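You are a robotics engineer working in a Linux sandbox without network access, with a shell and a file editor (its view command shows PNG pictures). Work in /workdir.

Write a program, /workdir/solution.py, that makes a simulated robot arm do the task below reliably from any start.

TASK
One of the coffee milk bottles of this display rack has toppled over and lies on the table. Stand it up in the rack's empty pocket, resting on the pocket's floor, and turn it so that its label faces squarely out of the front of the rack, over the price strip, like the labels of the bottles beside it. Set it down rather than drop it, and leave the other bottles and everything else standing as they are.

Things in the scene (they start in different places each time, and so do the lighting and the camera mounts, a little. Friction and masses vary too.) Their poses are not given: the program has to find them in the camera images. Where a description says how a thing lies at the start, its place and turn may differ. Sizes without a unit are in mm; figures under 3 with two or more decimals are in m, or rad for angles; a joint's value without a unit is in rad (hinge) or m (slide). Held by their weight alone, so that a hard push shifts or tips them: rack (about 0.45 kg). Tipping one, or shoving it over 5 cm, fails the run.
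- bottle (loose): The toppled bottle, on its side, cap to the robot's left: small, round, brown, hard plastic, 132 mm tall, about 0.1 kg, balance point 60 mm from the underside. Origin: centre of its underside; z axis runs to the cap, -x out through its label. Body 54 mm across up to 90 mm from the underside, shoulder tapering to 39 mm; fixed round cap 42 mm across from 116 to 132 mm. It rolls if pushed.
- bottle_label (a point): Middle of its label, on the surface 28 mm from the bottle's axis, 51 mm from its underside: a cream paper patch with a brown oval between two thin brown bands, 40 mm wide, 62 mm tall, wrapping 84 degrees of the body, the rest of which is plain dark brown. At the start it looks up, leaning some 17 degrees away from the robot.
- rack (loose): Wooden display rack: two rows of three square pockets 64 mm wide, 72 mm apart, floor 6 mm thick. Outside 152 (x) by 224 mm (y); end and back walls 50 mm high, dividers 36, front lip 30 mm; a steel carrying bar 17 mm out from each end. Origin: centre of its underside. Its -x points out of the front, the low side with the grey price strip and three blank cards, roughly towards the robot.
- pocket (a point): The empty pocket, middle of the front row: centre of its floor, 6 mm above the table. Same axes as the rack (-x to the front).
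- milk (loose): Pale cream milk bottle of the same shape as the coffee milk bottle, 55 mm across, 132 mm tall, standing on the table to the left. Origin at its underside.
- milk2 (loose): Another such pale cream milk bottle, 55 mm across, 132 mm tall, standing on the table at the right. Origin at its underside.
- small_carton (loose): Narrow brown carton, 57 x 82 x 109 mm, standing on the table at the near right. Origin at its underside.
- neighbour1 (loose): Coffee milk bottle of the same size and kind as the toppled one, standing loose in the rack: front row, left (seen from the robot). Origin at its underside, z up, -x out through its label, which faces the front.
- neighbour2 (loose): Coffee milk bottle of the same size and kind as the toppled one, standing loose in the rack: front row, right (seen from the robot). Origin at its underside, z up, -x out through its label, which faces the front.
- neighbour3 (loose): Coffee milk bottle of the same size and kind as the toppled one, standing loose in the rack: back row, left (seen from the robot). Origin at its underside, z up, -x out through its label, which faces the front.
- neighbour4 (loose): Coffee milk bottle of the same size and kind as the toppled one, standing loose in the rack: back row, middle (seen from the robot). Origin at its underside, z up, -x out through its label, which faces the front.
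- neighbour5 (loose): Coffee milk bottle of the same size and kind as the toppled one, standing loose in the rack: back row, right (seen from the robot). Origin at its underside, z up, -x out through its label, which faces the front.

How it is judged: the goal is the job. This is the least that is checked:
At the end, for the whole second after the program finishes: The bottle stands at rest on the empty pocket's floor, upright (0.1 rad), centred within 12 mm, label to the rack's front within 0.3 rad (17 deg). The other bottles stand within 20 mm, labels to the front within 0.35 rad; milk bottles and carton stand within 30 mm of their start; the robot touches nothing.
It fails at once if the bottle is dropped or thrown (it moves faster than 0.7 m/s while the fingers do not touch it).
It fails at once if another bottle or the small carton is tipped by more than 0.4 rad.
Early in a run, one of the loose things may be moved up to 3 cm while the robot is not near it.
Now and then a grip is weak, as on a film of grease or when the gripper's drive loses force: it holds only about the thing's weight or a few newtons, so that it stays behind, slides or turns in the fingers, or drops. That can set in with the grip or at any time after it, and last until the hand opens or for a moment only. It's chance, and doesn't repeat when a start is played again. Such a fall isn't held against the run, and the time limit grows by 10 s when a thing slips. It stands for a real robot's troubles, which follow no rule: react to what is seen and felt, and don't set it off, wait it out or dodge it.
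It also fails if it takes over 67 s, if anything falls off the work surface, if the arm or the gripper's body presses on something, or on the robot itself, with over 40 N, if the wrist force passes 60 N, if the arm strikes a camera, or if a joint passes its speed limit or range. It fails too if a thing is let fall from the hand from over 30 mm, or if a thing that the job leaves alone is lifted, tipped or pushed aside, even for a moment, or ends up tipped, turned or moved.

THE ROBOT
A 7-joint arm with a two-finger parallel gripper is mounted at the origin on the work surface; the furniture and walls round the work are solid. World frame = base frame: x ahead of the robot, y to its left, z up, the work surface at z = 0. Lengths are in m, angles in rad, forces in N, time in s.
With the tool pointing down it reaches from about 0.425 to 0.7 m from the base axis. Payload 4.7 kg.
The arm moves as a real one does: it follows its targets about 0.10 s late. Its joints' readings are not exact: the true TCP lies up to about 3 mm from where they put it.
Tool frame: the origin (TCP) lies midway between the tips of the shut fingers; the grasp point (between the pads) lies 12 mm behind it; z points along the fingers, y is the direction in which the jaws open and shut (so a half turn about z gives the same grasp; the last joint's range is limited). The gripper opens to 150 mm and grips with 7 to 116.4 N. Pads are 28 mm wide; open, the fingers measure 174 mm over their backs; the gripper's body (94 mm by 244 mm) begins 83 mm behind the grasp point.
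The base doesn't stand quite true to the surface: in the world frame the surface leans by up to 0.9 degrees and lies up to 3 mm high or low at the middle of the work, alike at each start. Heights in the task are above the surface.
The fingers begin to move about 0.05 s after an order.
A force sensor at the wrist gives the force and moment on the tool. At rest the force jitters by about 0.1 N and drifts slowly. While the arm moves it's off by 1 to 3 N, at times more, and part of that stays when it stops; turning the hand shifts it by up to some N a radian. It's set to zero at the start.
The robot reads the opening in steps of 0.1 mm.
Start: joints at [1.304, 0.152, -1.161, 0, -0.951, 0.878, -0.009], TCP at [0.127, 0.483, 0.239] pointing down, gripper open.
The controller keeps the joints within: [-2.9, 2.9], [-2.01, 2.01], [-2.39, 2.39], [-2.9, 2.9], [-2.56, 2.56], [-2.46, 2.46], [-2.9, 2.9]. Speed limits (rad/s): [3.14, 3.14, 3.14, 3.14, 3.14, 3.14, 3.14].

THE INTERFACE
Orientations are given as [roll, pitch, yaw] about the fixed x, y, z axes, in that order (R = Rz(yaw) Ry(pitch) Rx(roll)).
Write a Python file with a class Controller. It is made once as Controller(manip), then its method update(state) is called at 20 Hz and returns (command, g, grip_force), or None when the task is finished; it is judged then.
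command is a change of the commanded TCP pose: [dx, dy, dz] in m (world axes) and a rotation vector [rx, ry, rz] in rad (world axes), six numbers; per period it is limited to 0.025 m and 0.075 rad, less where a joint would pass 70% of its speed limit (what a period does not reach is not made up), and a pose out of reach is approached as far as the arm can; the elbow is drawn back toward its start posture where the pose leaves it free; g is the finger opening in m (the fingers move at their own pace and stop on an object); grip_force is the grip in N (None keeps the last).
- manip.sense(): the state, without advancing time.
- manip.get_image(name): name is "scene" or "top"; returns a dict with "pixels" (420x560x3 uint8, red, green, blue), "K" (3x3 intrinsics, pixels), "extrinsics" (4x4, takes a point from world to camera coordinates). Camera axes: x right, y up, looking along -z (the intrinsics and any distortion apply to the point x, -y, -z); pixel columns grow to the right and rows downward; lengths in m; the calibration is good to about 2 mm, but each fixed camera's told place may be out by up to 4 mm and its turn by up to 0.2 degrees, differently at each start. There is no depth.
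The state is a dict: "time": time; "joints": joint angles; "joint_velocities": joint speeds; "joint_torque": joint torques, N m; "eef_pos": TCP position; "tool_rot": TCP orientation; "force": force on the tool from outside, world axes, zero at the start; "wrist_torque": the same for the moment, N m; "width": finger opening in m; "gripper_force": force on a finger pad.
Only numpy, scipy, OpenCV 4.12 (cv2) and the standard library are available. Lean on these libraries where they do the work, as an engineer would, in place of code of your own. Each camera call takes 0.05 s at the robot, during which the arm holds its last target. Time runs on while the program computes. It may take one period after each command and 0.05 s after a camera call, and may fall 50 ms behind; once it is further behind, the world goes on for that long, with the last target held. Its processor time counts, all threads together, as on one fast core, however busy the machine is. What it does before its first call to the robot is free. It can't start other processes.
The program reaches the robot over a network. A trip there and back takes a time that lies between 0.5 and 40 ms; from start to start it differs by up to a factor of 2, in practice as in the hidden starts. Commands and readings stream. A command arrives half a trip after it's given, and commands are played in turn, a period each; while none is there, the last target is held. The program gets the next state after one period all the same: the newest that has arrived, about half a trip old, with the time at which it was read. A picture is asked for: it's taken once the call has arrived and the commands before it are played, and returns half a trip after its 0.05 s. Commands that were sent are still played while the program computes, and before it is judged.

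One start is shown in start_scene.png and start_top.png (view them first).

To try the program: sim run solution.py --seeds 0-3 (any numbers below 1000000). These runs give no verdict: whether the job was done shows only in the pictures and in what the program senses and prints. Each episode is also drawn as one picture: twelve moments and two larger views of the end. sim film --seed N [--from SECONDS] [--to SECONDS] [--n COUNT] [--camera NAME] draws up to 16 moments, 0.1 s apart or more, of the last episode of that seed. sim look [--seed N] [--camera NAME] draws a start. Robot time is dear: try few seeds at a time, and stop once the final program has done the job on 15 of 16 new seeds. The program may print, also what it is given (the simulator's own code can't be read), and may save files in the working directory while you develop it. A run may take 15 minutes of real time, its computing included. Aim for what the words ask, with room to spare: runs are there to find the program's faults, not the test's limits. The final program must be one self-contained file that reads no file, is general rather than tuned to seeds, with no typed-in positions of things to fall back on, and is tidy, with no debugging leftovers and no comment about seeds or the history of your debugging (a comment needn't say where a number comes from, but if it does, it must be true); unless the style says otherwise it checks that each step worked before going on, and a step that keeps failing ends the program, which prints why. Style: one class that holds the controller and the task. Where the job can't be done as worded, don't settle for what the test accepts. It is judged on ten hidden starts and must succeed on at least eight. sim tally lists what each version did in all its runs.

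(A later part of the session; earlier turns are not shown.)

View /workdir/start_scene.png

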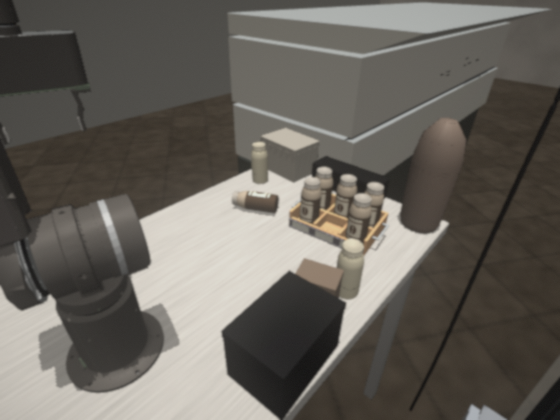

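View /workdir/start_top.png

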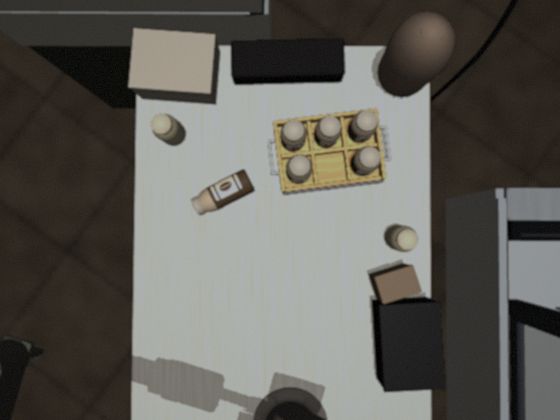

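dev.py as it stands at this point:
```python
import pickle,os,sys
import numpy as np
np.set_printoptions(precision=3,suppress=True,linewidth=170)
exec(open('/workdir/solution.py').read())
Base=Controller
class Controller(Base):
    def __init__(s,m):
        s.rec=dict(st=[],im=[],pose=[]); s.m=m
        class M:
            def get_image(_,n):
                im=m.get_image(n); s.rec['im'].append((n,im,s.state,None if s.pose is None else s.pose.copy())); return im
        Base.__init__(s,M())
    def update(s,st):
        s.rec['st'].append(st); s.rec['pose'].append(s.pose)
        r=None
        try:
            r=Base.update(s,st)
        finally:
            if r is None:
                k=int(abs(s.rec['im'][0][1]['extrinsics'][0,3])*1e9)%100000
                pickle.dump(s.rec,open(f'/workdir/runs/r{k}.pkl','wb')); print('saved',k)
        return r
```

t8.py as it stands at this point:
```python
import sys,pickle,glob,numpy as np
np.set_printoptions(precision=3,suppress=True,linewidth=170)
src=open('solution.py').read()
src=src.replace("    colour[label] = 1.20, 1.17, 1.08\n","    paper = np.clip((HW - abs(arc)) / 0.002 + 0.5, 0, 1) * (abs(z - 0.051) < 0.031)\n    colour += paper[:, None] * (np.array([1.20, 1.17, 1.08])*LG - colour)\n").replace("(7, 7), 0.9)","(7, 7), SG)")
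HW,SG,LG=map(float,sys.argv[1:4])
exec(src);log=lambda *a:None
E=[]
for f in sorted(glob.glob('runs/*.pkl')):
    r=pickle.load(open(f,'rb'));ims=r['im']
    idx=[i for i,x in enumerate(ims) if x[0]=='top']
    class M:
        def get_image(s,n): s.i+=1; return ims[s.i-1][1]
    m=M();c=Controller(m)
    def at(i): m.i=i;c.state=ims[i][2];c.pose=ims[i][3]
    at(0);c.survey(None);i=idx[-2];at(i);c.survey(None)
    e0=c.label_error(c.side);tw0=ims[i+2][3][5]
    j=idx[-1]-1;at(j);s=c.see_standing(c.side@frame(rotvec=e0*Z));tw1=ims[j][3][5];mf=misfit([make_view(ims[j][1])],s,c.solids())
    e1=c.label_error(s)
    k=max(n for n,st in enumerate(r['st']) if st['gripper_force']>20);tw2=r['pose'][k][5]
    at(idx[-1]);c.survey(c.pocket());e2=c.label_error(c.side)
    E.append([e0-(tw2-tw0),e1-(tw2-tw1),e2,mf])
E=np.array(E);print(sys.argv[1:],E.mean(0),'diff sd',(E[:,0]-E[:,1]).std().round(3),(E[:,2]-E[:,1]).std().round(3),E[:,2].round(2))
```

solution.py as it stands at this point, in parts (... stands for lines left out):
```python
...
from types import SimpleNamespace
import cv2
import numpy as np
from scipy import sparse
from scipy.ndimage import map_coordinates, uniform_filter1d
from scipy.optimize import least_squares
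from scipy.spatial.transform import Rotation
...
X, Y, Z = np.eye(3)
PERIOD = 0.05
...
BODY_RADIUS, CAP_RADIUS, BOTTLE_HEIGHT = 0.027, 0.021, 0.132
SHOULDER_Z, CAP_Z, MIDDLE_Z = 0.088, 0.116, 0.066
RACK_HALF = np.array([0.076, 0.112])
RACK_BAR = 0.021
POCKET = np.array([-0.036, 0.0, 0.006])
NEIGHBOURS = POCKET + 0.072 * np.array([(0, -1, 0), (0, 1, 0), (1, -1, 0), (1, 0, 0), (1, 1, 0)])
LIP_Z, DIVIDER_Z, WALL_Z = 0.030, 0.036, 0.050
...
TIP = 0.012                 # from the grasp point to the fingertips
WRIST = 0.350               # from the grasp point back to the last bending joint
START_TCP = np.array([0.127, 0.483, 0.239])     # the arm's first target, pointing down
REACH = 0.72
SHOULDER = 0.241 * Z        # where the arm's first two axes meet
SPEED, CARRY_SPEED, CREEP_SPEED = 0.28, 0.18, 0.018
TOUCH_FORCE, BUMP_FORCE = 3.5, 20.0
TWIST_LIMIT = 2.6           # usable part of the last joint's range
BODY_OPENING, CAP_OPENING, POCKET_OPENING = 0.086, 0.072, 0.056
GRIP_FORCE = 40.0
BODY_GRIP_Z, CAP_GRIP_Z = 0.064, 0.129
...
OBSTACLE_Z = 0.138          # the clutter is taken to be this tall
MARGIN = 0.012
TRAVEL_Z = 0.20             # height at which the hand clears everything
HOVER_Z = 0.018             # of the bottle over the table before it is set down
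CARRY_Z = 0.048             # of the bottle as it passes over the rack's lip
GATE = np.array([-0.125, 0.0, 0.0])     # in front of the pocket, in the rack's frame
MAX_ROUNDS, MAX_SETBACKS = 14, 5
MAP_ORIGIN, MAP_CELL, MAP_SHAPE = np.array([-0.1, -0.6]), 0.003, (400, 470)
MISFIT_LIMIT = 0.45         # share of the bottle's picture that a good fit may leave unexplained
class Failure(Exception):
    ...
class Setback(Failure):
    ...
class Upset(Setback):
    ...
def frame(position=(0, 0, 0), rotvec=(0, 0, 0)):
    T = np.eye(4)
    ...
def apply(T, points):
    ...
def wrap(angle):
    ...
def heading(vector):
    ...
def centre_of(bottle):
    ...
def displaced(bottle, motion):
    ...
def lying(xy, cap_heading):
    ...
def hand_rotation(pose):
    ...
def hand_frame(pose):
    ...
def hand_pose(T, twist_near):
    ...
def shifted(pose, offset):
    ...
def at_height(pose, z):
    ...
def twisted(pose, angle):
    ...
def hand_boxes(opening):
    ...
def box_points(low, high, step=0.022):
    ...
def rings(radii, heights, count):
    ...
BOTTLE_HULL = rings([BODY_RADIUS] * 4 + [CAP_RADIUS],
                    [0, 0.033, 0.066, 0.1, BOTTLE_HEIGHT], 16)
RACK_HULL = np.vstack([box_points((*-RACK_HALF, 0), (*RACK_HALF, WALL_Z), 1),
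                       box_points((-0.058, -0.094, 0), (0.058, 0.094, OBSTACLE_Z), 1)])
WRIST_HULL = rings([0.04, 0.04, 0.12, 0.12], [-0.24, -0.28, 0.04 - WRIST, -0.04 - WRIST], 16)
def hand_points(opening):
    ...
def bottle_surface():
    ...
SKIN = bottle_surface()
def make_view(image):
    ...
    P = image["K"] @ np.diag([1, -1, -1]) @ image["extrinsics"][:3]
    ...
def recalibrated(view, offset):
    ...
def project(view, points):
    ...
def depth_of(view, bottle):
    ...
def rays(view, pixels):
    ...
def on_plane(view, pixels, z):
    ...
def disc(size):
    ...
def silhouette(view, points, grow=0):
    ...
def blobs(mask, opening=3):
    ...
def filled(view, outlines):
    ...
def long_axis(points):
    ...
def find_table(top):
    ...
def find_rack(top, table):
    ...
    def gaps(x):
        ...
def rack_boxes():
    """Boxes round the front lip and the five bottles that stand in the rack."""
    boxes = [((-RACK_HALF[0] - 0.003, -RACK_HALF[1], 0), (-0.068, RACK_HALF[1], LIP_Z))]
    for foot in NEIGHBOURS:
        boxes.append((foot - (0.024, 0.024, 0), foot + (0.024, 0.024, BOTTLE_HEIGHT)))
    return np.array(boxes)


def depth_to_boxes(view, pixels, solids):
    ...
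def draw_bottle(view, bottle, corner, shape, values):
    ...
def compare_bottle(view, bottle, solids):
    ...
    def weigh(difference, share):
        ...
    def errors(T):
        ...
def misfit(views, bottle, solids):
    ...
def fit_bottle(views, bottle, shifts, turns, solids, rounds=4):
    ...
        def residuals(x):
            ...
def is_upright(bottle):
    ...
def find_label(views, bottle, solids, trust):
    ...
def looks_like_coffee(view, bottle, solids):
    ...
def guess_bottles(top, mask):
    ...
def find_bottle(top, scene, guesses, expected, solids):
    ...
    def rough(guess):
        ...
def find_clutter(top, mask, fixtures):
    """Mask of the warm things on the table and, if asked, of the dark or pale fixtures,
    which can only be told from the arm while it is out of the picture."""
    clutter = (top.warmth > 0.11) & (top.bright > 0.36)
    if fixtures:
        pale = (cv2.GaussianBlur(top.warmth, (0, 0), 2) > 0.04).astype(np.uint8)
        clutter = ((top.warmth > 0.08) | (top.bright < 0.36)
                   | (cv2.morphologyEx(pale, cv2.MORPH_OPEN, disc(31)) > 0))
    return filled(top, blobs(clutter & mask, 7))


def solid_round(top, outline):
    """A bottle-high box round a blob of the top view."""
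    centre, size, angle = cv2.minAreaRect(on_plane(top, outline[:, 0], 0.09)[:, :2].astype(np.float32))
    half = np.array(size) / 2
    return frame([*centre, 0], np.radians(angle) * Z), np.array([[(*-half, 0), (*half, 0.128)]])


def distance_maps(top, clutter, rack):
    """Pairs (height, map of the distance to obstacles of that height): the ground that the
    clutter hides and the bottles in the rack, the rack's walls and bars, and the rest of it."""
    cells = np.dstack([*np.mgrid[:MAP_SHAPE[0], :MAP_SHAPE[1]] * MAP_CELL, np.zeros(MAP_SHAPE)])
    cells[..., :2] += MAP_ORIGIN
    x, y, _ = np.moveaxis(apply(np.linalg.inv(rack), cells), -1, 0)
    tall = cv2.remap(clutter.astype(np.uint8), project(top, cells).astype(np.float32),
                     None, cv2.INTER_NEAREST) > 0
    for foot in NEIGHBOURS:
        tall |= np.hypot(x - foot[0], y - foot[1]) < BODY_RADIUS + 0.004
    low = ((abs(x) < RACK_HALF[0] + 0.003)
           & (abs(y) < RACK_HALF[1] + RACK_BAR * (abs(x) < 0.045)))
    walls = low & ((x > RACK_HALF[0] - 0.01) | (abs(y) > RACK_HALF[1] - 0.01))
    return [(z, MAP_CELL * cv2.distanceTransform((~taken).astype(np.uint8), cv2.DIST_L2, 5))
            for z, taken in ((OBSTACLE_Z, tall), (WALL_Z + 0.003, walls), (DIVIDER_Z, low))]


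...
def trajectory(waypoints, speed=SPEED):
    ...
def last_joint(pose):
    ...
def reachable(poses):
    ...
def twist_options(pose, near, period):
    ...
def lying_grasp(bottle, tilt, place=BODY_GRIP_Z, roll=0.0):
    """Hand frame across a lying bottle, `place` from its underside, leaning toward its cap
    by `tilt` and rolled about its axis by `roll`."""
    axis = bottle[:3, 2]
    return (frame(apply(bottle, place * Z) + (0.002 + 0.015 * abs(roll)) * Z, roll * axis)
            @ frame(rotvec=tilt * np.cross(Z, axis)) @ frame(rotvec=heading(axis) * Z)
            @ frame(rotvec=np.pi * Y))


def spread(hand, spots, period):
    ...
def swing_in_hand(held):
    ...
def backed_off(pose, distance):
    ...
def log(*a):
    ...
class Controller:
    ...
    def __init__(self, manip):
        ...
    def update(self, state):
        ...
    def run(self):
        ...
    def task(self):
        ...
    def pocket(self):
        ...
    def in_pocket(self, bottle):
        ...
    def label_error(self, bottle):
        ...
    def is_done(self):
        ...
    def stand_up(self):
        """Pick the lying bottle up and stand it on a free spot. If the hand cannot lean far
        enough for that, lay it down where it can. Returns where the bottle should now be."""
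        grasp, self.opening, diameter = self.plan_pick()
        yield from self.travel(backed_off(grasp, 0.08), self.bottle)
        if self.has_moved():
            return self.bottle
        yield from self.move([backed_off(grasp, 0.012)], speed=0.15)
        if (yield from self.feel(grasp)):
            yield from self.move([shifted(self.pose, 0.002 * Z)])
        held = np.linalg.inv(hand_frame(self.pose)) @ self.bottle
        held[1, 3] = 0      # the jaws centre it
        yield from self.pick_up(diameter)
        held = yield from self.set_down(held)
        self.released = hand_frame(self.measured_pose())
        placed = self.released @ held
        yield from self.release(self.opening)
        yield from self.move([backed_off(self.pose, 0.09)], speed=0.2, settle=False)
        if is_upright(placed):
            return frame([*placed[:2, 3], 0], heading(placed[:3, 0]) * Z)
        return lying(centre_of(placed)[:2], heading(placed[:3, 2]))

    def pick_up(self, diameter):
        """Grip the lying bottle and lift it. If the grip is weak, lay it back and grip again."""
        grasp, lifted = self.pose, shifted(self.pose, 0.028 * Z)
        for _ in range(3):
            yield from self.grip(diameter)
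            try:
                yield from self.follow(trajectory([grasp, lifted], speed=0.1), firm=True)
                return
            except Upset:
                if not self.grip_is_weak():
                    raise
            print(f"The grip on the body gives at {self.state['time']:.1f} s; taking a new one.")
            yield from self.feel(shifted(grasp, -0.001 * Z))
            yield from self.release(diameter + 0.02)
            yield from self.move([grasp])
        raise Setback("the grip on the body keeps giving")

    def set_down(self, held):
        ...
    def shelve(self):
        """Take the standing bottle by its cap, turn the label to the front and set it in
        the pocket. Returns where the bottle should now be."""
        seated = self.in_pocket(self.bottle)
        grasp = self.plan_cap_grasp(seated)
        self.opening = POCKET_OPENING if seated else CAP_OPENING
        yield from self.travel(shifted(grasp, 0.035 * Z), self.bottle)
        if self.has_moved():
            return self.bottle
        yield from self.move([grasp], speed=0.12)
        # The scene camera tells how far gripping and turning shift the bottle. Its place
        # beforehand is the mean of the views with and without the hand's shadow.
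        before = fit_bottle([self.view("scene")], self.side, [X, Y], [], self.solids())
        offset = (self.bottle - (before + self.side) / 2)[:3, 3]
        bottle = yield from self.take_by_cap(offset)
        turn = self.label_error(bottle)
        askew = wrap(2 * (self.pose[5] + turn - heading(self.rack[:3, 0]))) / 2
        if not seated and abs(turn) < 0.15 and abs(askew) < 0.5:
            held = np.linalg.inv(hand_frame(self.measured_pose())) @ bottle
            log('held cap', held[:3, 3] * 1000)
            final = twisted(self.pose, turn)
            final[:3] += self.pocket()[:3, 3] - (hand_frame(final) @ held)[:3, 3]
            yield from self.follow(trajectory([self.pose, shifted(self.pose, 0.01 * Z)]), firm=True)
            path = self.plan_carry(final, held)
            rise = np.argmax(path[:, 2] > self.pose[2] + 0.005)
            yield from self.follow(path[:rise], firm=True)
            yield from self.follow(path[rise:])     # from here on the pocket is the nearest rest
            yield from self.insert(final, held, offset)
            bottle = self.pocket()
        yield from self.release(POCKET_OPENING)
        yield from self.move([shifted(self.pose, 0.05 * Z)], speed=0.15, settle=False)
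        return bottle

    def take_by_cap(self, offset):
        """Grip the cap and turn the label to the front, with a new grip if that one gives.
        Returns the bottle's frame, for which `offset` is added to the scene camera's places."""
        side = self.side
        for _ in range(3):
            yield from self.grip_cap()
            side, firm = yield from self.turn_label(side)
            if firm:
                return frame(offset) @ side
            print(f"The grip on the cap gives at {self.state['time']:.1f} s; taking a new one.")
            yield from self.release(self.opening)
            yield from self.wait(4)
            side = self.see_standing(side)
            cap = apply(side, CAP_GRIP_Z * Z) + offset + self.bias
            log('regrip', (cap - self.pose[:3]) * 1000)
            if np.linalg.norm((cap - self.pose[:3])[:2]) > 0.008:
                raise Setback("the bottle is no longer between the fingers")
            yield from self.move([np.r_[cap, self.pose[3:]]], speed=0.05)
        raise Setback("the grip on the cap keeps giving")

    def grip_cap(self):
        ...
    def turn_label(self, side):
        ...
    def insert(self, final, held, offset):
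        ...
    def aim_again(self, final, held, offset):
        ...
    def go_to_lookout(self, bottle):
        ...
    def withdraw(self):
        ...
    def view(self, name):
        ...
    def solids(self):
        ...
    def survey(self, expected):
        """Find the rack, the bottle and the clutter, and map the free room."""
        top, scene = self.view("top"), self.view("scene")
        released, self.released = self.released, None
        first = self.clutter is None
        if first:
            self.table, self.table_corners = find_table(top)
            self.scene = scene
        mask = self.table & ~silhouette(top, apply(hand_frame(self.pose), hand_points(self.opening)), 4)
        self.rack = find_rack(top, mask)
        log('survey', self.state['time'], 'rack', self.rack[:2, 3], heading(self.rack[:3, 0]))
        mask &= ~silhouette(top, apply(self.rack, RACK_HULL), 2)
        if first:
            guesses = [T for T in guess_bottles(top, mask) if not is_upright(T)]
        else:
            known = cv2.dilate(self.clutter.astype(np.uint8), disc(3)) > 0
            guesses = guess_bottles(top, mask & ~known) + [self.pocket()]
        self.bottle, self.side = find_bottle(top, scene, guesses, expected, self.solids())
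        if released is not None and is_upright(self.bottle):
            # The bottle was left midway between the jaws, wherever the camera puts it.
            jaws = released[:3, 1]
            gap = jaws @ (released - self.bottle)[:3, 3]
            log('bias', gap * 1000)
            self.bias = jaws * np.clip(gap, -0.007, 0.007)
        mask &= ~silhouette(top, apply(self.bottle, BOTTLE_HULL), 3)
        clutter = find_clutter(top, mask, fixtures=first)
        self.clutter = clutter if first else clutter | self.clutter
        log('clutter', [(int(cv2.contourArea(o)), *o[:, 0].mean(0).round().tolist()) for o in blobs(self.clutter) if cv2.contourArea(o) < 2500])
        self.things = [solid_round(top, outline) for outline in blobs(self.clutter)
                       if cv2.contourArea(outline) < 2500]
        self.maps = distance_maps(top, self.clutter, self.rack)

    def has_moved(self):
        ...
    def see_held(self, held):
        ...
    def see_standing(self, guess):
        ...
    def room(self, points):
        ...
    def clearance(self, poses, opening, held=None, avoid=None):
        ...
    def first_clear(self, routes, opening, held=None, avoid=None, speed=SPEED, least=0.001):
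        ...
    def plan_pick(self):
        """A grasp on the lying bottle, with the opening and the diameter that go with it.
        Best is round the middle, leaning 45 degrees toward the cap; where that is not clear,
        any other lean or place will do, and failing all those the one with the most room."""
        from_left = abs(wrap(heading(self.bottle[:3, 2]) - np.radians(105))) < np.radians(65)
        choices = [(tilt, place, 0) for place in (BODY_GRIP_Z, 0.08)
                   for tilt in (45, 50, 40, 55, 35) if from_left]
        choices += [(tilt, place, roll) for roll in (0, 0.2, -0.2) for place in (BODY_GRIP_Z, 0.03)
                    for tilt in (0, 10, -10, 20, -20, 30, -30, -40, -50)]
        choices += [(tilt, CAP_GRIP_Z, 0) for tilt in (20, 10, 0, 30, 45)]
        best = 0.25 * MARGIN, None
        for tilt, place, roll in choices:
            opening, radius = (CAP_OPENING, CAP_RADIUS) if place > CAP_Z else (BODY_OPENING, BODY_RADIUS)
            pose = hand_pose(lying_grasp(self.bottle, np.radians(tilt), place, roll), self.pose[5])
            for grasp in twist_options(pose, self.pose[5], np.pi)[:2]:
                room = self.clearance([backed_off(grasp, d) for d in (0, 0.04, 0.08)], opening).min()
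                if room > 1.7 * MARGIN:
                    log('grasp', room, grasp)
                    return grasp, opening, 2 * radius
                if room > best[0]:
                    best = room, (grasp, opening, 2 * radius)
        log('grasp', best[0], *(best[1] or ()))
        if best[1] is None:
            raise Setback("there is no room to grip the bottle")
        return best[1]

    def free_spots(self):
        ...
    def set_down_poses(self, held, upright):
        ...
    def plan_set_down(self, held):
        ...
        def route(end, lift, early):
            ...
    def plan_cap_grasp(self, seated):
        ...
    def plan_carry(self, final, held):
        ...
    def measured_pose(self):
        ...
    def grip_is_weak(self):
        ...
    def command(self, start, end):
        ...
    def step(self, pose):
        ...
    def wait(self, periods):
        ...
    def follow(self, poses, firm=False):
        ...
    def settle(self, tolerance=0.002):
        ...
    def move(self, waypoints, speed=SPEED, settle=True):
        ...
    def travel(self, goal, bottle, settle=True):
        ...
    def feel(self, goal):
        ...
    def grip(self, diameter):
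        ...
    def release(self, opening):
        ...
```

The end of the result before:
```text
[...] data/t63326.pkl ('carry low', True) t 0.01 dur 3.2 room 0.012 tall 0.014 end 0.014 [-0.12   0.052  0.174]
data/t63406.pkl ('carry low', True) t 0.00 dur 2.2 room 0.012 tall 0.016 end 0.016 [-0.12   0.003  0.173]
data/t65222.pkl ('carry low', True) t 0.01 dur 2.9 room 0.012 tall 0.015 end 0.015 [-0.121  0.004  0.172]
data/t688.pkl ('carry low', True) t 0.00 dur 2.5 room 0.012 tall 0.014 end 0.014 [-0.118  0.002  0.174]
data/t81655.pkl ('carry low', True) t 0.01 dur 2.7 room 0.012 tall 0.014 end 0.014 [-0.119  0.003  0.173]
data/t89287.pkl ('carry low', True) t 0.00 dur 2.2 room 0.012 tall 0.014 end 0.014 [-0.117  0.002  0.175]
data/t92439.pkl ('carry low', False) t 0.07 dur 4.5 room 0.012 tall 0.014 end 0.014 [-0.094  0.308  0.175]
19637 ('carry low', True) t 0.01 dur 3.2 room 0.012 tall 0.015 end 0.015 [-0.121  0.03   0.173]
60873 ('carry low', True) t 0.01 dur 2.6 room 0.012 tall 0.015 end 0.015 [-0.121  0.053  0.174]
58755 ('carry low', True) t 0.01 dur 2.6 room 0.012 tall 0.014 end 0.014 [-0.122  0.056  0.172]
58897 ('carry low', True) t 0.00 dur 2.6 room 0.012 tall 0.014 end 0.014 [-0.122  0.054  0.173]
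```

```bash
cd /workdir && cat > p4.py <<'E'
s=open('solution.py').read()
def rep(a,b):
    global s
    assert s.count(a)==1,(s.count(a),a)
    s=s.replace(a,b)
rep("self.release(diameter + 0.02)","self.release(self.opening)")
rep('''                yield from self.follow(trajectory([grasp, lifted], speed=0.1), firm=True)
''','''                yield from self.follow([*trajectory([grasp, lifted], 0.1), lifted, lifted], firm=True)
''')
rep('''        bottle = yield from self.take_by_cap(offset)
''','''        bottle = yield from self.take_by_cap(offset)
        self.opening = POCKET_OPENING
''')
rep("        yield from self.release(POCKET_OPENING)\n","        yield from self.release(self.opening)\n")
open('solution.py','w').write(s)
E
python p4.py; sim run dev.py --seeds 29-34 > o.txt 2>&1; grep -v -E "coffee|cand|clutter|touch|standing|^ *held [0-9]" o.txt | cut -c1-170
```

```text
seed 29: ran (35.23 s, 3.26 s of it while the program computed)
  peaks (forces smoothed over 0.04 s; joint_speed as a share of its limit): {'wrist_N': 14.72, 'joint_speed': 0.5}
  printed:
    survey 0.0 rack [0.488 0.045] -0.136
    survey 3.208 rack [0.488 0.045] -0.136
    pocket [ 73.933 172.06 ] 2.784
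    grasp 0.023 [ 0.531  0.288  0.029 -0.765 -0.179  1.8  ]
    moved? [-2.912  0.846  0.   ] 0.516
    survey 6.192 rack [0.488 0.045] -0.136
    pocket [ 60.998 198.581] 2.793
    grasp 0.035 [ 0.525  0.301  0.029 -0.765 -0.178  1.799]
    moved? [0.061 0.084 0.   ] 0.123
    grip 11.183 53.126 39.979
    set down True [ 0.342  0.207  0.082 -0.64  -0.448 -0.96 ] 2.55 0.082
    in hand True 0.039 [-0.518  0.004 -4.591]
    survey 19.158 rack [0.488 0.045] -0.136
    bias -1.714
    pocket [-128.829  142.749] 0.538
    moved? [-0.324 -0.758  0.   ] 0.119
    grip 22.733 41.107 39.991
    turn 0.538 -0.065 [ 0.402 -0.054  0.   ] -0.149
    held cap [  0.308   0.258 128.516]
    carry low True
    insert 1.866
    survey 33.467 rack [0.488 0.045] -0.136
    pocket [ 1.991 -0.46 ] 0.057
    Done: the bottle stands in the pocket, label to the front.
    saved 98717
seed 30: ran (48.23 s, 3.36 s of it while the program computed)
  peaks (forces smoothed over 0.04 s; joint_speed as a share of its limit): {'wrist_N': 10.8, 'joint_speed': 0.44}
  printed:
    survey 0.0 rack [ 0.556 -0.142] 0.059
    survey 2.758 rack [ 0.556 -0.142] 0.058
    pocket [ 11.346 233.655] 3.027
    grasp 0.025 [0.506 0.153 0.029 0.172 0.032 1.753]
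    moved? [9.777 9.061 0.   ] 0.361
    survey 7.25 rack [ 0.556 -0.142] 0.059
    pocket [ 28.903 244.243] 3.028
    grasp 0.032 [0.523 0.165 0.029 0.343 0.063 1.753]
    moved? [0.069 0.613 0.   ] 0.215
    grip 12.692 53.227 39.993
    set down False [0.431 0.131 0.047 0.325 0.118 1.92 ] 1.15 0.057
    in hand True 0.0 [0. 0. 0.]
    survey 19.142 rack [ 0.556 -0.142] 0.059
    pocket [-57.023 217.373] 2.872
    grasp 0.063 [ 0.429  0.13   0.029 -0.741 -0.262  1.91 ]
    moved? [-0.021  0.035  0.   ] 0.154
    grip 23.625 53.227 39.99
    set down True [ 0.429  0.135  0.082 -0.64  -0.448 -0.96 ] 2.65 0.082
    in hand True 0.035 [-2.633  0.022 -2.234]
    survey 31.325 rack [ 0.556 -0.142] 0.059
    bias 1.22
    pocket [-74.745 283.043] 0.706
    moved? [ 0.067 -0.469  0.   ] 0.157
    grip 34.817 41.107 40.001
    turn 0.706 -0.037 [-0.083 -1.837 -0.   ] -0.107
    held cap [  3.846  -3.351 128.523]
    carry low True
    insert 2.594
    survey 46.433 rack [ 0.556 -0.142] 0.058
    pocket [ 0.744 -0.476] 0.141
    Done: the bottle stands in the pocket, label to the front.
    saved 53478
seed 31: ran (31.17 s, 2.12 s of it while the program computed)
  peaks (forces smoothed over 0.04 s; joint_speed as a share of its limit): {'wrist_N': 13.48, 'joint_speed': 0.54}
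  printed:
    survey 0.0 rack [ 0.601 -0.061] -0.018
    survey 2.775 rack [ 0.601 -0.061] -0.018
    pocket [-115.031  159.617] -2.756
    grasp 0.029 [ 0.477  0.161  0.029 -0.645  0.268  1.177]
    moved? [0.046 0.026 0.   ] 0.274
    grip 7.333 53.126 39.955
    set down True [ 0.397  0.151  0.082 -0.712 -0.499 -0.96 ] 2.3 0.082
    in hand True 0.053 [2.114 0.033 2.958]
    survey 14.75 rack [ 0.6   -0.061] -0.018
    bias -8.743
    pocket [-162.884  212.253] 0.559
    moved? [1.226 1.033 0.   ] 0.199
    grip 18.325 41.107 40.01
    turn 0.559 -0.038 [1.813 0.135 0.   ] -0.089
    held cap [ -4.327   2.474 128.646]
    carry low True
    insert 2.302
    survey 29.433 rack [ 0.601 -0.061] -0.018
    pocket [ 0.318 -1.998] 0.049
    Done: the bottle stands in the pocket, label to the front.
    saved 1632
seed 32: ran (18.62 s, 5.33 s of it while the program computed)
  peaks (forces smoothed over 0.04 s; joint_speed as a share of its limit): {'wrist_N': 4.84, 'joint_speed': 0.27}
  printed:
    survey 0.0 rack [ 0.511 -0.036] -0.106
    survey 2.642 rack [ 0.511 -0.036] -0.106
    pocket [ 67.461 191.291] -3.026
    grasp 0.018 [ 0.577  0.213  0.032 -0.215 -0.154  1.33 ] 0.086 0.054
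    moved? [12.835  7.665  0.   ] 0.712
    survey 6.833 rack [ 0.511 -0.036] -0.106
    pocket [ 91.001 201.704] -3.03
    grasp 0.003
    Setback at 6.8 s: there is no room to grip the bottle.
    survey 9.908 rack [ 0.511 -0.036] -0.106
    pocket [ 90.949 201.699] -3.03
    grasp 0.003
    Setback at 9.9 s: there is no room to grip the bottle.
    survey 11.525 rack [ 0.511 -0.036] -0.106
    pocket [ 91.008 201.686] -3.03
    grasp 0.003
    Setback at 11.5 s: there is no room to grip the bottle.
    survey 13.15 rack [ 0.511 -0.036] -0.106
    pocket [ 91.017 201.685] -3.03
    grasp 0.003
    Setback at 13.2 s: there is no room to grip the bottle.
    survey 14.842 rack [ 0.511 -0.036] -0.106
    pocket [ 90.994 201.684] -3.03
    grasp 0.003
    Setback at 14.8 s: there is no room to grip the bottle.
    survey 16.5 rack [ 0.511 -0.036] -0.106
    pocket [ 90.999 201.668] -3.03
    grasp 0.003
    Stopped: there is no room to grip the bottle.
    saved 23408
seed 33: ran (33.15 s, 2.16 s of it while the program computed)
  peaks (forces smoothed over 0.04 s; joint_speed as a share of its limit): {'wrist_N': 8.96, 'joint_speed': 0.46}
  printed:
    survey 0.0 rack [ 0.538 -0.136] -0.148
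    survey 2.617 rack [ 0.538 -0.136] -0.148
    pocket [-57.409 324.292] 2.857
    grasp 0.025 [ 0.485  0.262  0.029 -0.778 -0.106  1.706]
    moved? [-0.013  0.003  0.   ] 0.232
    grip 6.858 53.126 39.98
    set down True [ 0.429  0.135  0.082 -0.644 -0.451 -0.96 ] 2.85 0.082
    in hand True 0.049 [-3.901 -0.01  -3.001]
    survey 14.992 rack [ 0.538 -0.136] -0.148
    bias -4.423
    pocket [-107.048  254.871] 0.506
    moved? [-0.203 -0.887  0.   ] 0.221
    grip 18.592 41.41 14.458
    The grip on the cap gives at 18.6 s; taking a new one.
    regrip [ 0.43   0.347 -0.   ]
    grip 20.458 41.107 40.0
    turn 0.476 -0.069 [-0.029 -0.765  0.   ] -0.097
    held cap [ -0.444   0.336 127.855]
    carry low True
    insert 2.413
    survey 31.425 rack [ 0.538 -0.136] -0.148
    pocket [ 1.522 -0.603] 0.005
    Done: the bottle stands in the pocket, label to the front.
    saved 71694
seed 34: ran (36.08 s, 3.03 s of it while the program computed)
  peaks (forces smoothed over 0.04 s; joint_speed as a share of its limit): {'wrist_N': 12.05, 'joint_speed': 0.46}
  printed:
    survey 0.0 rack [0.518 0.01 ] 0.091
    survey 2.742 rack [0.518 0.01 ] 0.091
    pocket [ 47.068 175.733] 2.632
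    grasp 0.059 [ 0.477  0.239  0.029 -0.649 -0.442  2.168]
    moved? [-5.639 -0.524  0.   ] 0.644
    survey 6.325 rack [0.518 0.01 ] 0.091
    pocket [ 29.862 186.784] 2.634
    grasp 0.075 [ 0.459  0.248  0.029 -0.65  -0.441  2.167]
    moved? [-0.203  0.11   0.   ] 0.252
    grip 11.517 53.126 39.987
    set down True [ 0.376  0.198  0.082 -0.644 -0.451 -0.96 ] 2.9 0.082
    in hand True 0.035 [-3.329 -0.128 -2.502]
    survey 19.892 rack [0.518 0.01 ] 0.091
    bias 1.554
    pocket [-87.853 197.193] 0.676
    moved? [0.482 1.217 0.   ] 0.188
    grip 23.4 41.107 40.0
    turn 0.676 0.017 [ 0.878 -1.463 -0.   ] -0.118
    held cap [  4.642  -4.791 128.438]
    carry low True
    insert 1.997
    survey 34.275 rack [0.518 0.01 ] 0.091
    pocket [1.781 0.353] 0.039
    Done: the bottle stands in the pocket, label to the front.
    saved 3355
seed 29 drawn, picture: /workdir/pics/film_63_29.png
seed 30 drawn, picture: /workdir/pics/film_63_30.png
seed 31 drawn, picture: /workdir/pics/film_63_31.png
seed 32 drawn, picture: /workdir/pics/film_63_32.png
seed 33 drawn, picture: /workdir/pics/film_63_33.png
seed 34 drawn, picture: /workdir/pics/film_63_34.png
6 run
```

```bash
cd /workdir && cat > t13.py <<'E'
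import solution as S,pickle,sys,cv2
from solution import *
np.set_printoptions(precision=3,suppress=True,linewidth=170)
k=sys.argv[1];n=int(sys.argv[2])
r=pickle.load(open(f'runs/r{k}.pkl','rb'));ims=r['im']
class M:
    def get_image(s,n): s.i+=1; return ims[s.i-1][1]
m=M();c=Controller(m)
tops=[i for i,x in enumerate(ims) if x[0]=='top'][:n]
for i in tops:
    m.i=i;c.state=ims[i][2];c.pose=ims[i][3];c.survey(None)
im=ims[tops[-1]][1];top=make_view(im);px=im['pixels'][...,::-1].copy();p0=px.copy()
px[c.clutter]=px[c.clutter]//2+np.array([0,0,100],np.uint8)
cv2.imwrite('t.png',np.hstack([cv2.resize(p[20:260,130:370],None,fx=3,fy=3) for p in (p0,px)]))
print(top.eye,centre_of(c.bottle),heading(c.bottle[:3,2]))
E
python t13.py 23408 4
```

View /workdir/t.png

```text
survey 0.0 rack [ 0.511 -0.036] -0.106
cand [0.577 0.215 0.027] 0 0.196 0.337 [ -8.124 -12.751   0.   ]
   coffee 0.392 0.205
clutter [(2142, 396.0, 69.0), (1556, 286.0, 408.0), (559, 170.0, 97.0), (448, 395.0, 200.0), (379, 234.0, 126.0)]
survey 2.642 rack [ 0.511 -0.036] -0.106
cand [0.577 0.215 0.027] 0 0.19 0.334 [ -8.039 -12.613   0.   ]
   coffee 0.394 0.207
clutter [(2142, 396.0, 69.0), (1556, 286.0, 408.0), (559, 170.0, 97.0), (448, 395.0, 200.0), (379, 234.0, 126.0)]
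survey 6.833 rack [ 0.511 -0.036] -0.106
cand [0.601 0.223 0.027] 0 0.185 0.321 [ -9.662 -16.454   0.   ]
   coffee 0.389 0.207
clutter [(2142, 396.0, 69.0), (1556, 286.0, 408.0), (559, 170.0, 97.0), (448, 395.0, 200.0), (379, 234.0, 126.0)]
survey 9.908 rack [ 0.511 -0.036] -0.106
cand [0.601 0.223 0.027] 0 0.185 0.324 [ -9.802 -16.576   0.   ]
   coffee 0.39 0.204
clutter [(2142, 396.0, 69.0), (1556, 286.0, 408.0), (559, 170.0, 97.0), (448, 395.0, 200.0), (379, 234.0, 126.0)]
[0.403 0.045 1.391] [0.601 0.223 0.027] 1.3522799334987168
```

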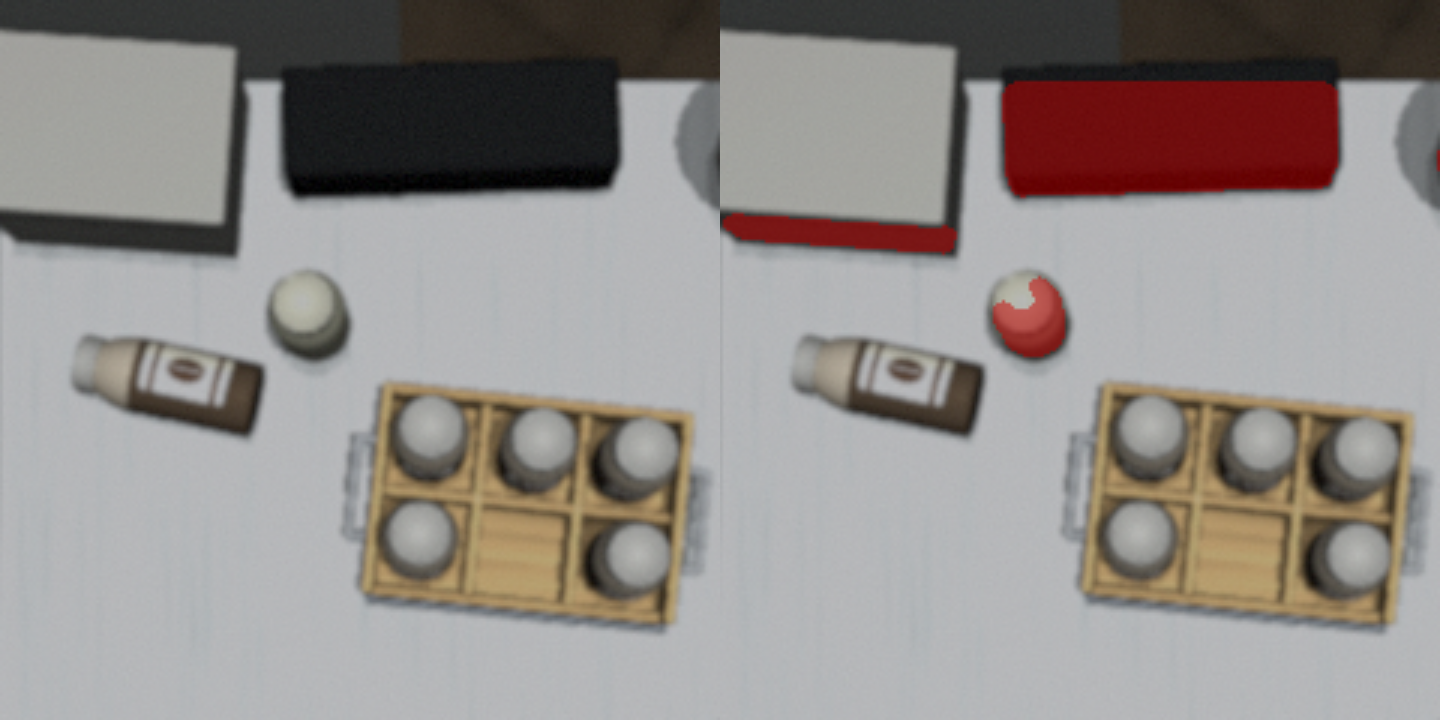

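```bash
cd /workdir && cat > t14.py <<'E'
import solution as S,pickle,glob,cv2,sys
from solution import *
S.log=lambda *a:None
tiles=[];seen=set()
for f in sorted(glob.glob('runs/*.pkl')):
    ims=pickle.load(open(f,'rb'))['im']
    class M:
        def get_image(s,n): return ims[n=='scene'][1]
    c=Controller(M());c.state=ims[0][2];c.pose=np.r_[START_TCP+TIP*Z,0,0,1.3];c.survey(None)
    top=make_view(ims[0][1]);px=ims[0][1]['pixels'][...,::-1].copy()
    px[c.clutter]=px[c.clutter]//2+np.array([0,0,100],np.uint8)
    t=px[20:330,120:430].copy();cv2.putText(t,f[6:-4],(5,300),0,.5,(255,0,0));tiles.append(cv2.resize(t,(250,250)))
    if '23408' in f:
        w=cv2.GaussianBlur(top.warmth,(0,0),2);print(np.round(w[40:100:10,130:220:10],3),np.round(top.bright[60,170],2),np.round(w[150:300:30,150:240:20],3))
while len(tiles)%7: tiles.append(tiles[0]*0)
cv2.imwrite('t.png',np.vstack([np.hstack(tiles[i:i+7]) for i in range(0,len(tiles),7)]))
E
python t14.py
```

View /workdir/t.png

```text
[[0.041 0.04  0.042 0.042 0.039 0.037 0.037 0.037 0.018]
 [0.042 0.042 0.042 0.039 0.037 0.037 0.04  0.04  0.019]
 [0.041 0.041 0.038 0.037 0.037 0.04  0.043 0.041 0.017]
 [0.041 0.037 0.037 0.038 0.041 0.043 0.042 0.041 0.013]
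 [0.036 0.038 0.038 0.041 0.042 0.041 0.042 0.04  0.009]
 [0.037 0.039 0.039 0.042 0.041 0.042 0.041 0.037 0.003]] 0.88 [[-0.008  0.158  0.089  0.052 -0.006]
 [-0.004 -0.007 -0.005 -0.007 -0.002]
 [-0.003 -0.002 -0.012 -0.007 -0.002]
 [-0.009 -0.004 -0.01  -0.008 -0.002]
 [-0.009 -0.006 -0.006 -0.005 -0.006]]
```

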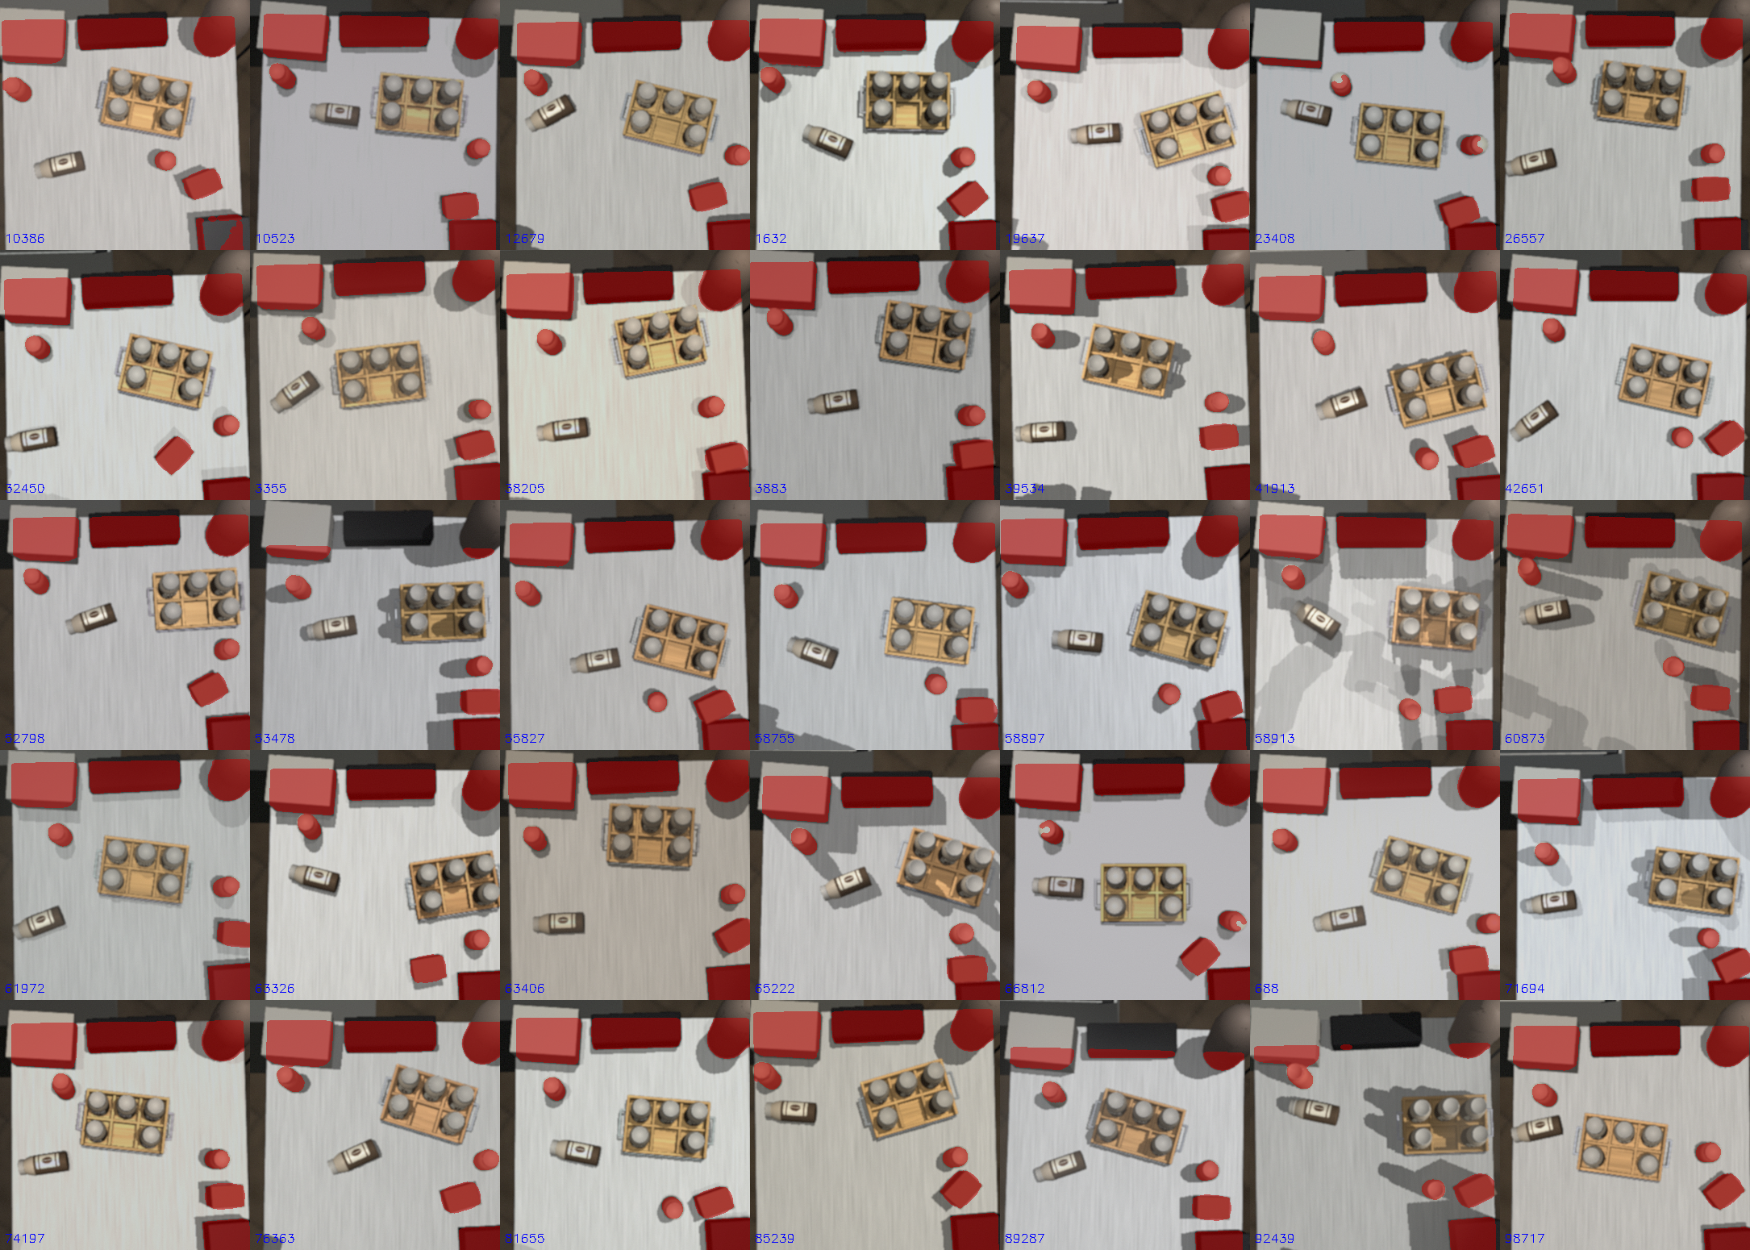

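```bash
cd /workdir && cat > p5.py <<'E'
s=open('solution.py').read()
def rep(a,b):
    global s
    assert s.count(a)==1,(s.count(a),a)
    s=s.replace(a,b)
rep("(0, 0), 2) > 0.04)","(0, 0), 2) > 0.028)")
rep("    return filled(top, blobs(clutter & mask, 7))","""    return filled(top, [cv2.convexHull(outline) if cv2.contourArea(outline) < 900 else outline
                        for outline in blobs(clutter & mask, 7)])""")
rep("def distance_maps(top, clutter, rack):","def distance_maps(top, clutter, rack, far_edge):")
rep('''    """Pairs (height, map of the distance to obstacles of that height): the ground that the
    clutter hides and the bottles in the rack, the rack's walls and bars, and the rest of it."""''',
'''    """Pairs (height, map of the distance to obstacles of that height). Tall are the ground
    that the clutter hides, all beyond the table's far edge, and the bottles in the rack;
    lower are the rack's walls and bars, and lowest the rest of it."""''')
rep('''    for foot in NEIGHBOURS:
        tall |=''','''    tall |= cells[..., 0] > far_edge
    for foot in NEIGHBOURS:
        tall |=''')
rep("distance_maps(top, self.clutter, self.rack)","distance_maps(top, self.clutter, self.rack, np.sort(self.table_corners[:, 0])[2])")
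rep("(0.002 + 0.015 * abs(roll))","(0.002 + 0.02 * abs(roll))")
rep('''        choices += [(tilt, place, roll) for roll in (0, 0.2, -0.2) for place in (BODY_GRIP_Z, 0.03)
                    for tilt in (0, 10, -10, 20, -20, 30, -30, -40, -50)]
''','''        choices += [(tilt, place, roll) for roll in (0, 0.2, -0.2, 0.35, -0.35)
                    for place in (BODY_GRIP_Z, 0.08, 0.03)
                    for tilt in (0, 10, -10, 20, -20, 30, -30, -40, -50)]
''')
open('solution.py','w').write(s)
E
python p5.py; cat > t15.py <<'E'
import solution as S,pickle,glob,cv2,sys,time
from solution import *
np.set_printoptions(precision=3,suppress=True,linewidth=170)
last={}
S.log=lambda *a: last.__setitem__(a[0],a[1:])
n=bad=0;worst=0;rooms=[];ups=0
for f in sorted(glob.glob('runs/*.pkl')):
    ims=pickle.load(open(f,'rb'))['im']
    class M:
        def get_image(s,n): return ims[n=='scene'][1]
    c=Controller(M());c.state=ims[0][2];c.pose=np.r_[START_TCP+TIP*Z,0,0,1.3];c.survey(None)
    b0=c.bottle;row=''
    for a in [None,*np.arange(8)*np.pi/4]:
        b=b0 if a is None else frame(.028*np.array([np.cos(a),np.sin(a),0]))@b0
        if c.room(apply(b,BOTTLE_HULL)).min()<0.004: row+='   x ';continue
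        c.bottle=b;c.pose=np.array([.42,.3,.2,-.78,0,heading(b[:3,2])]);n+=1;c.state=dict(c.state,width=.086)
        try:
            t=time.process_time();g,o,_=c.plan_pick();worst=max(worst,time.process_time()-t);r=last['grasp'][0];rooms.append(r)
            c.opening=o;next(c.travel(backed_off(g,.08),b))
            held=np.linalg.inv(hand_frame(g))@b;c.pose=shifted(g,.028*Z);c.state=dict(c.state,width=.054)
            p,up=c.plan_set_down(held);row+='%4d%s'%(r*1000,'U' if up else 'L');ups+=up
        except Setback as e: bad+=1;row+=' '+str(e)[12:16]
    print(f[6:-4].rjust(6),row)
print(n,bad,ups,worst,(np.array(rooms)<.01).sum())
E
python t15.py; python t14.py >/dev/null
```

View /workdir/t.png

```text
 10386   75U  47U  51U  69U  91U 103U  98U  80U  59U
 10523   32L  29L  27L  26L  45L  58L  25U   x   35L
 12679   38L  20L  37L  58L  20U  25U  21U  28L  18L
  1632   30U  22U  25U  25U  21U  37U  31U  27U  23U
 19637   59L  33L  35L  55L  68L  87L  22U  27U  21U
 23408   23L  20L  26L  22L  23L  22L  22L  14L  18L
 26557  183U 156U 174U 195U 207U 195U 175U 157U 155U
 32450  123U 100U 118U 139U 150U 146U 133U 112U  96U
  3355   59U  54U  74U  87U  84U  73U  52U   x   35U
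 38205   89U  61U  74U  95U 102U  92U 101U  89U  68U
  3883   79U  51U  57U  75U  96U 107U 102U  83U  62U
 39534  121U  96U 112U 132U 147U 145U 126U 106U  98U
 41913   40U  24U  37U  57U  67U  67U  55U  35U  24U
 42651  180U 152U 167U 188U 204U 208U 196U 175U 156U
 52798   47L  27L  28L  33L  30L  52L  70L  62L  41L
 53478   24L  30L  24L  29L  33L  25L  29L  37L  33L
 55827   64U  36U  40U  59U  80U  82U  60U  50U  47U
 58755   58L  48L  32L  31L  47L  68L  81L  83L  69L
 58897   30U  28U  64L  84L  21U  24U  33U  36U  27U
 58913   35L  35L  22L  25L  43L  63L  59L  46L  25L
 60873   21L  15L  21L  22U  22U  20U  26L  21L  21L
 61972  152U 134U 151U 172U 178U 165U 144U 126U 129U
 63326   32L  25L  24L  22L  26L  21L  29L  28L  31L
 63406   76U  48U  56U  77U  96U 104U  97U  77U  57U
 65222   33L  26L  20L  20L  28L  22U  30L  33L  26L
 66812   21L  20L  22L  24U  26U  26U  20U   x   22L
   688   82U  59U  64U  82U 103U  88U  67U  54U  57U
 71694   22U  22U  21U  32U  39U  31U  22U  26L  20L
 74197   77U  71U  92U 105U 101U  90U  69U  51U  53U
 76363   85U  74U  77U  92U 112U 102U  82U  62U  59U
 81655   40L  26L  26L  21L  32U  36U  24U  56L  48L
 85239   20L  38L  26L  26L  30L  23L  27L  23L  23L
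 89287   81U  61U  80U 100U 105U  89U  67U  53U  55U
 92439   26L   x   19L  25L  24L  29L  31L  31L  23L
 98717   23U  47L  20U  27U  39U  40U  24U   x   38L
310 0 190 0.318443877 0
```

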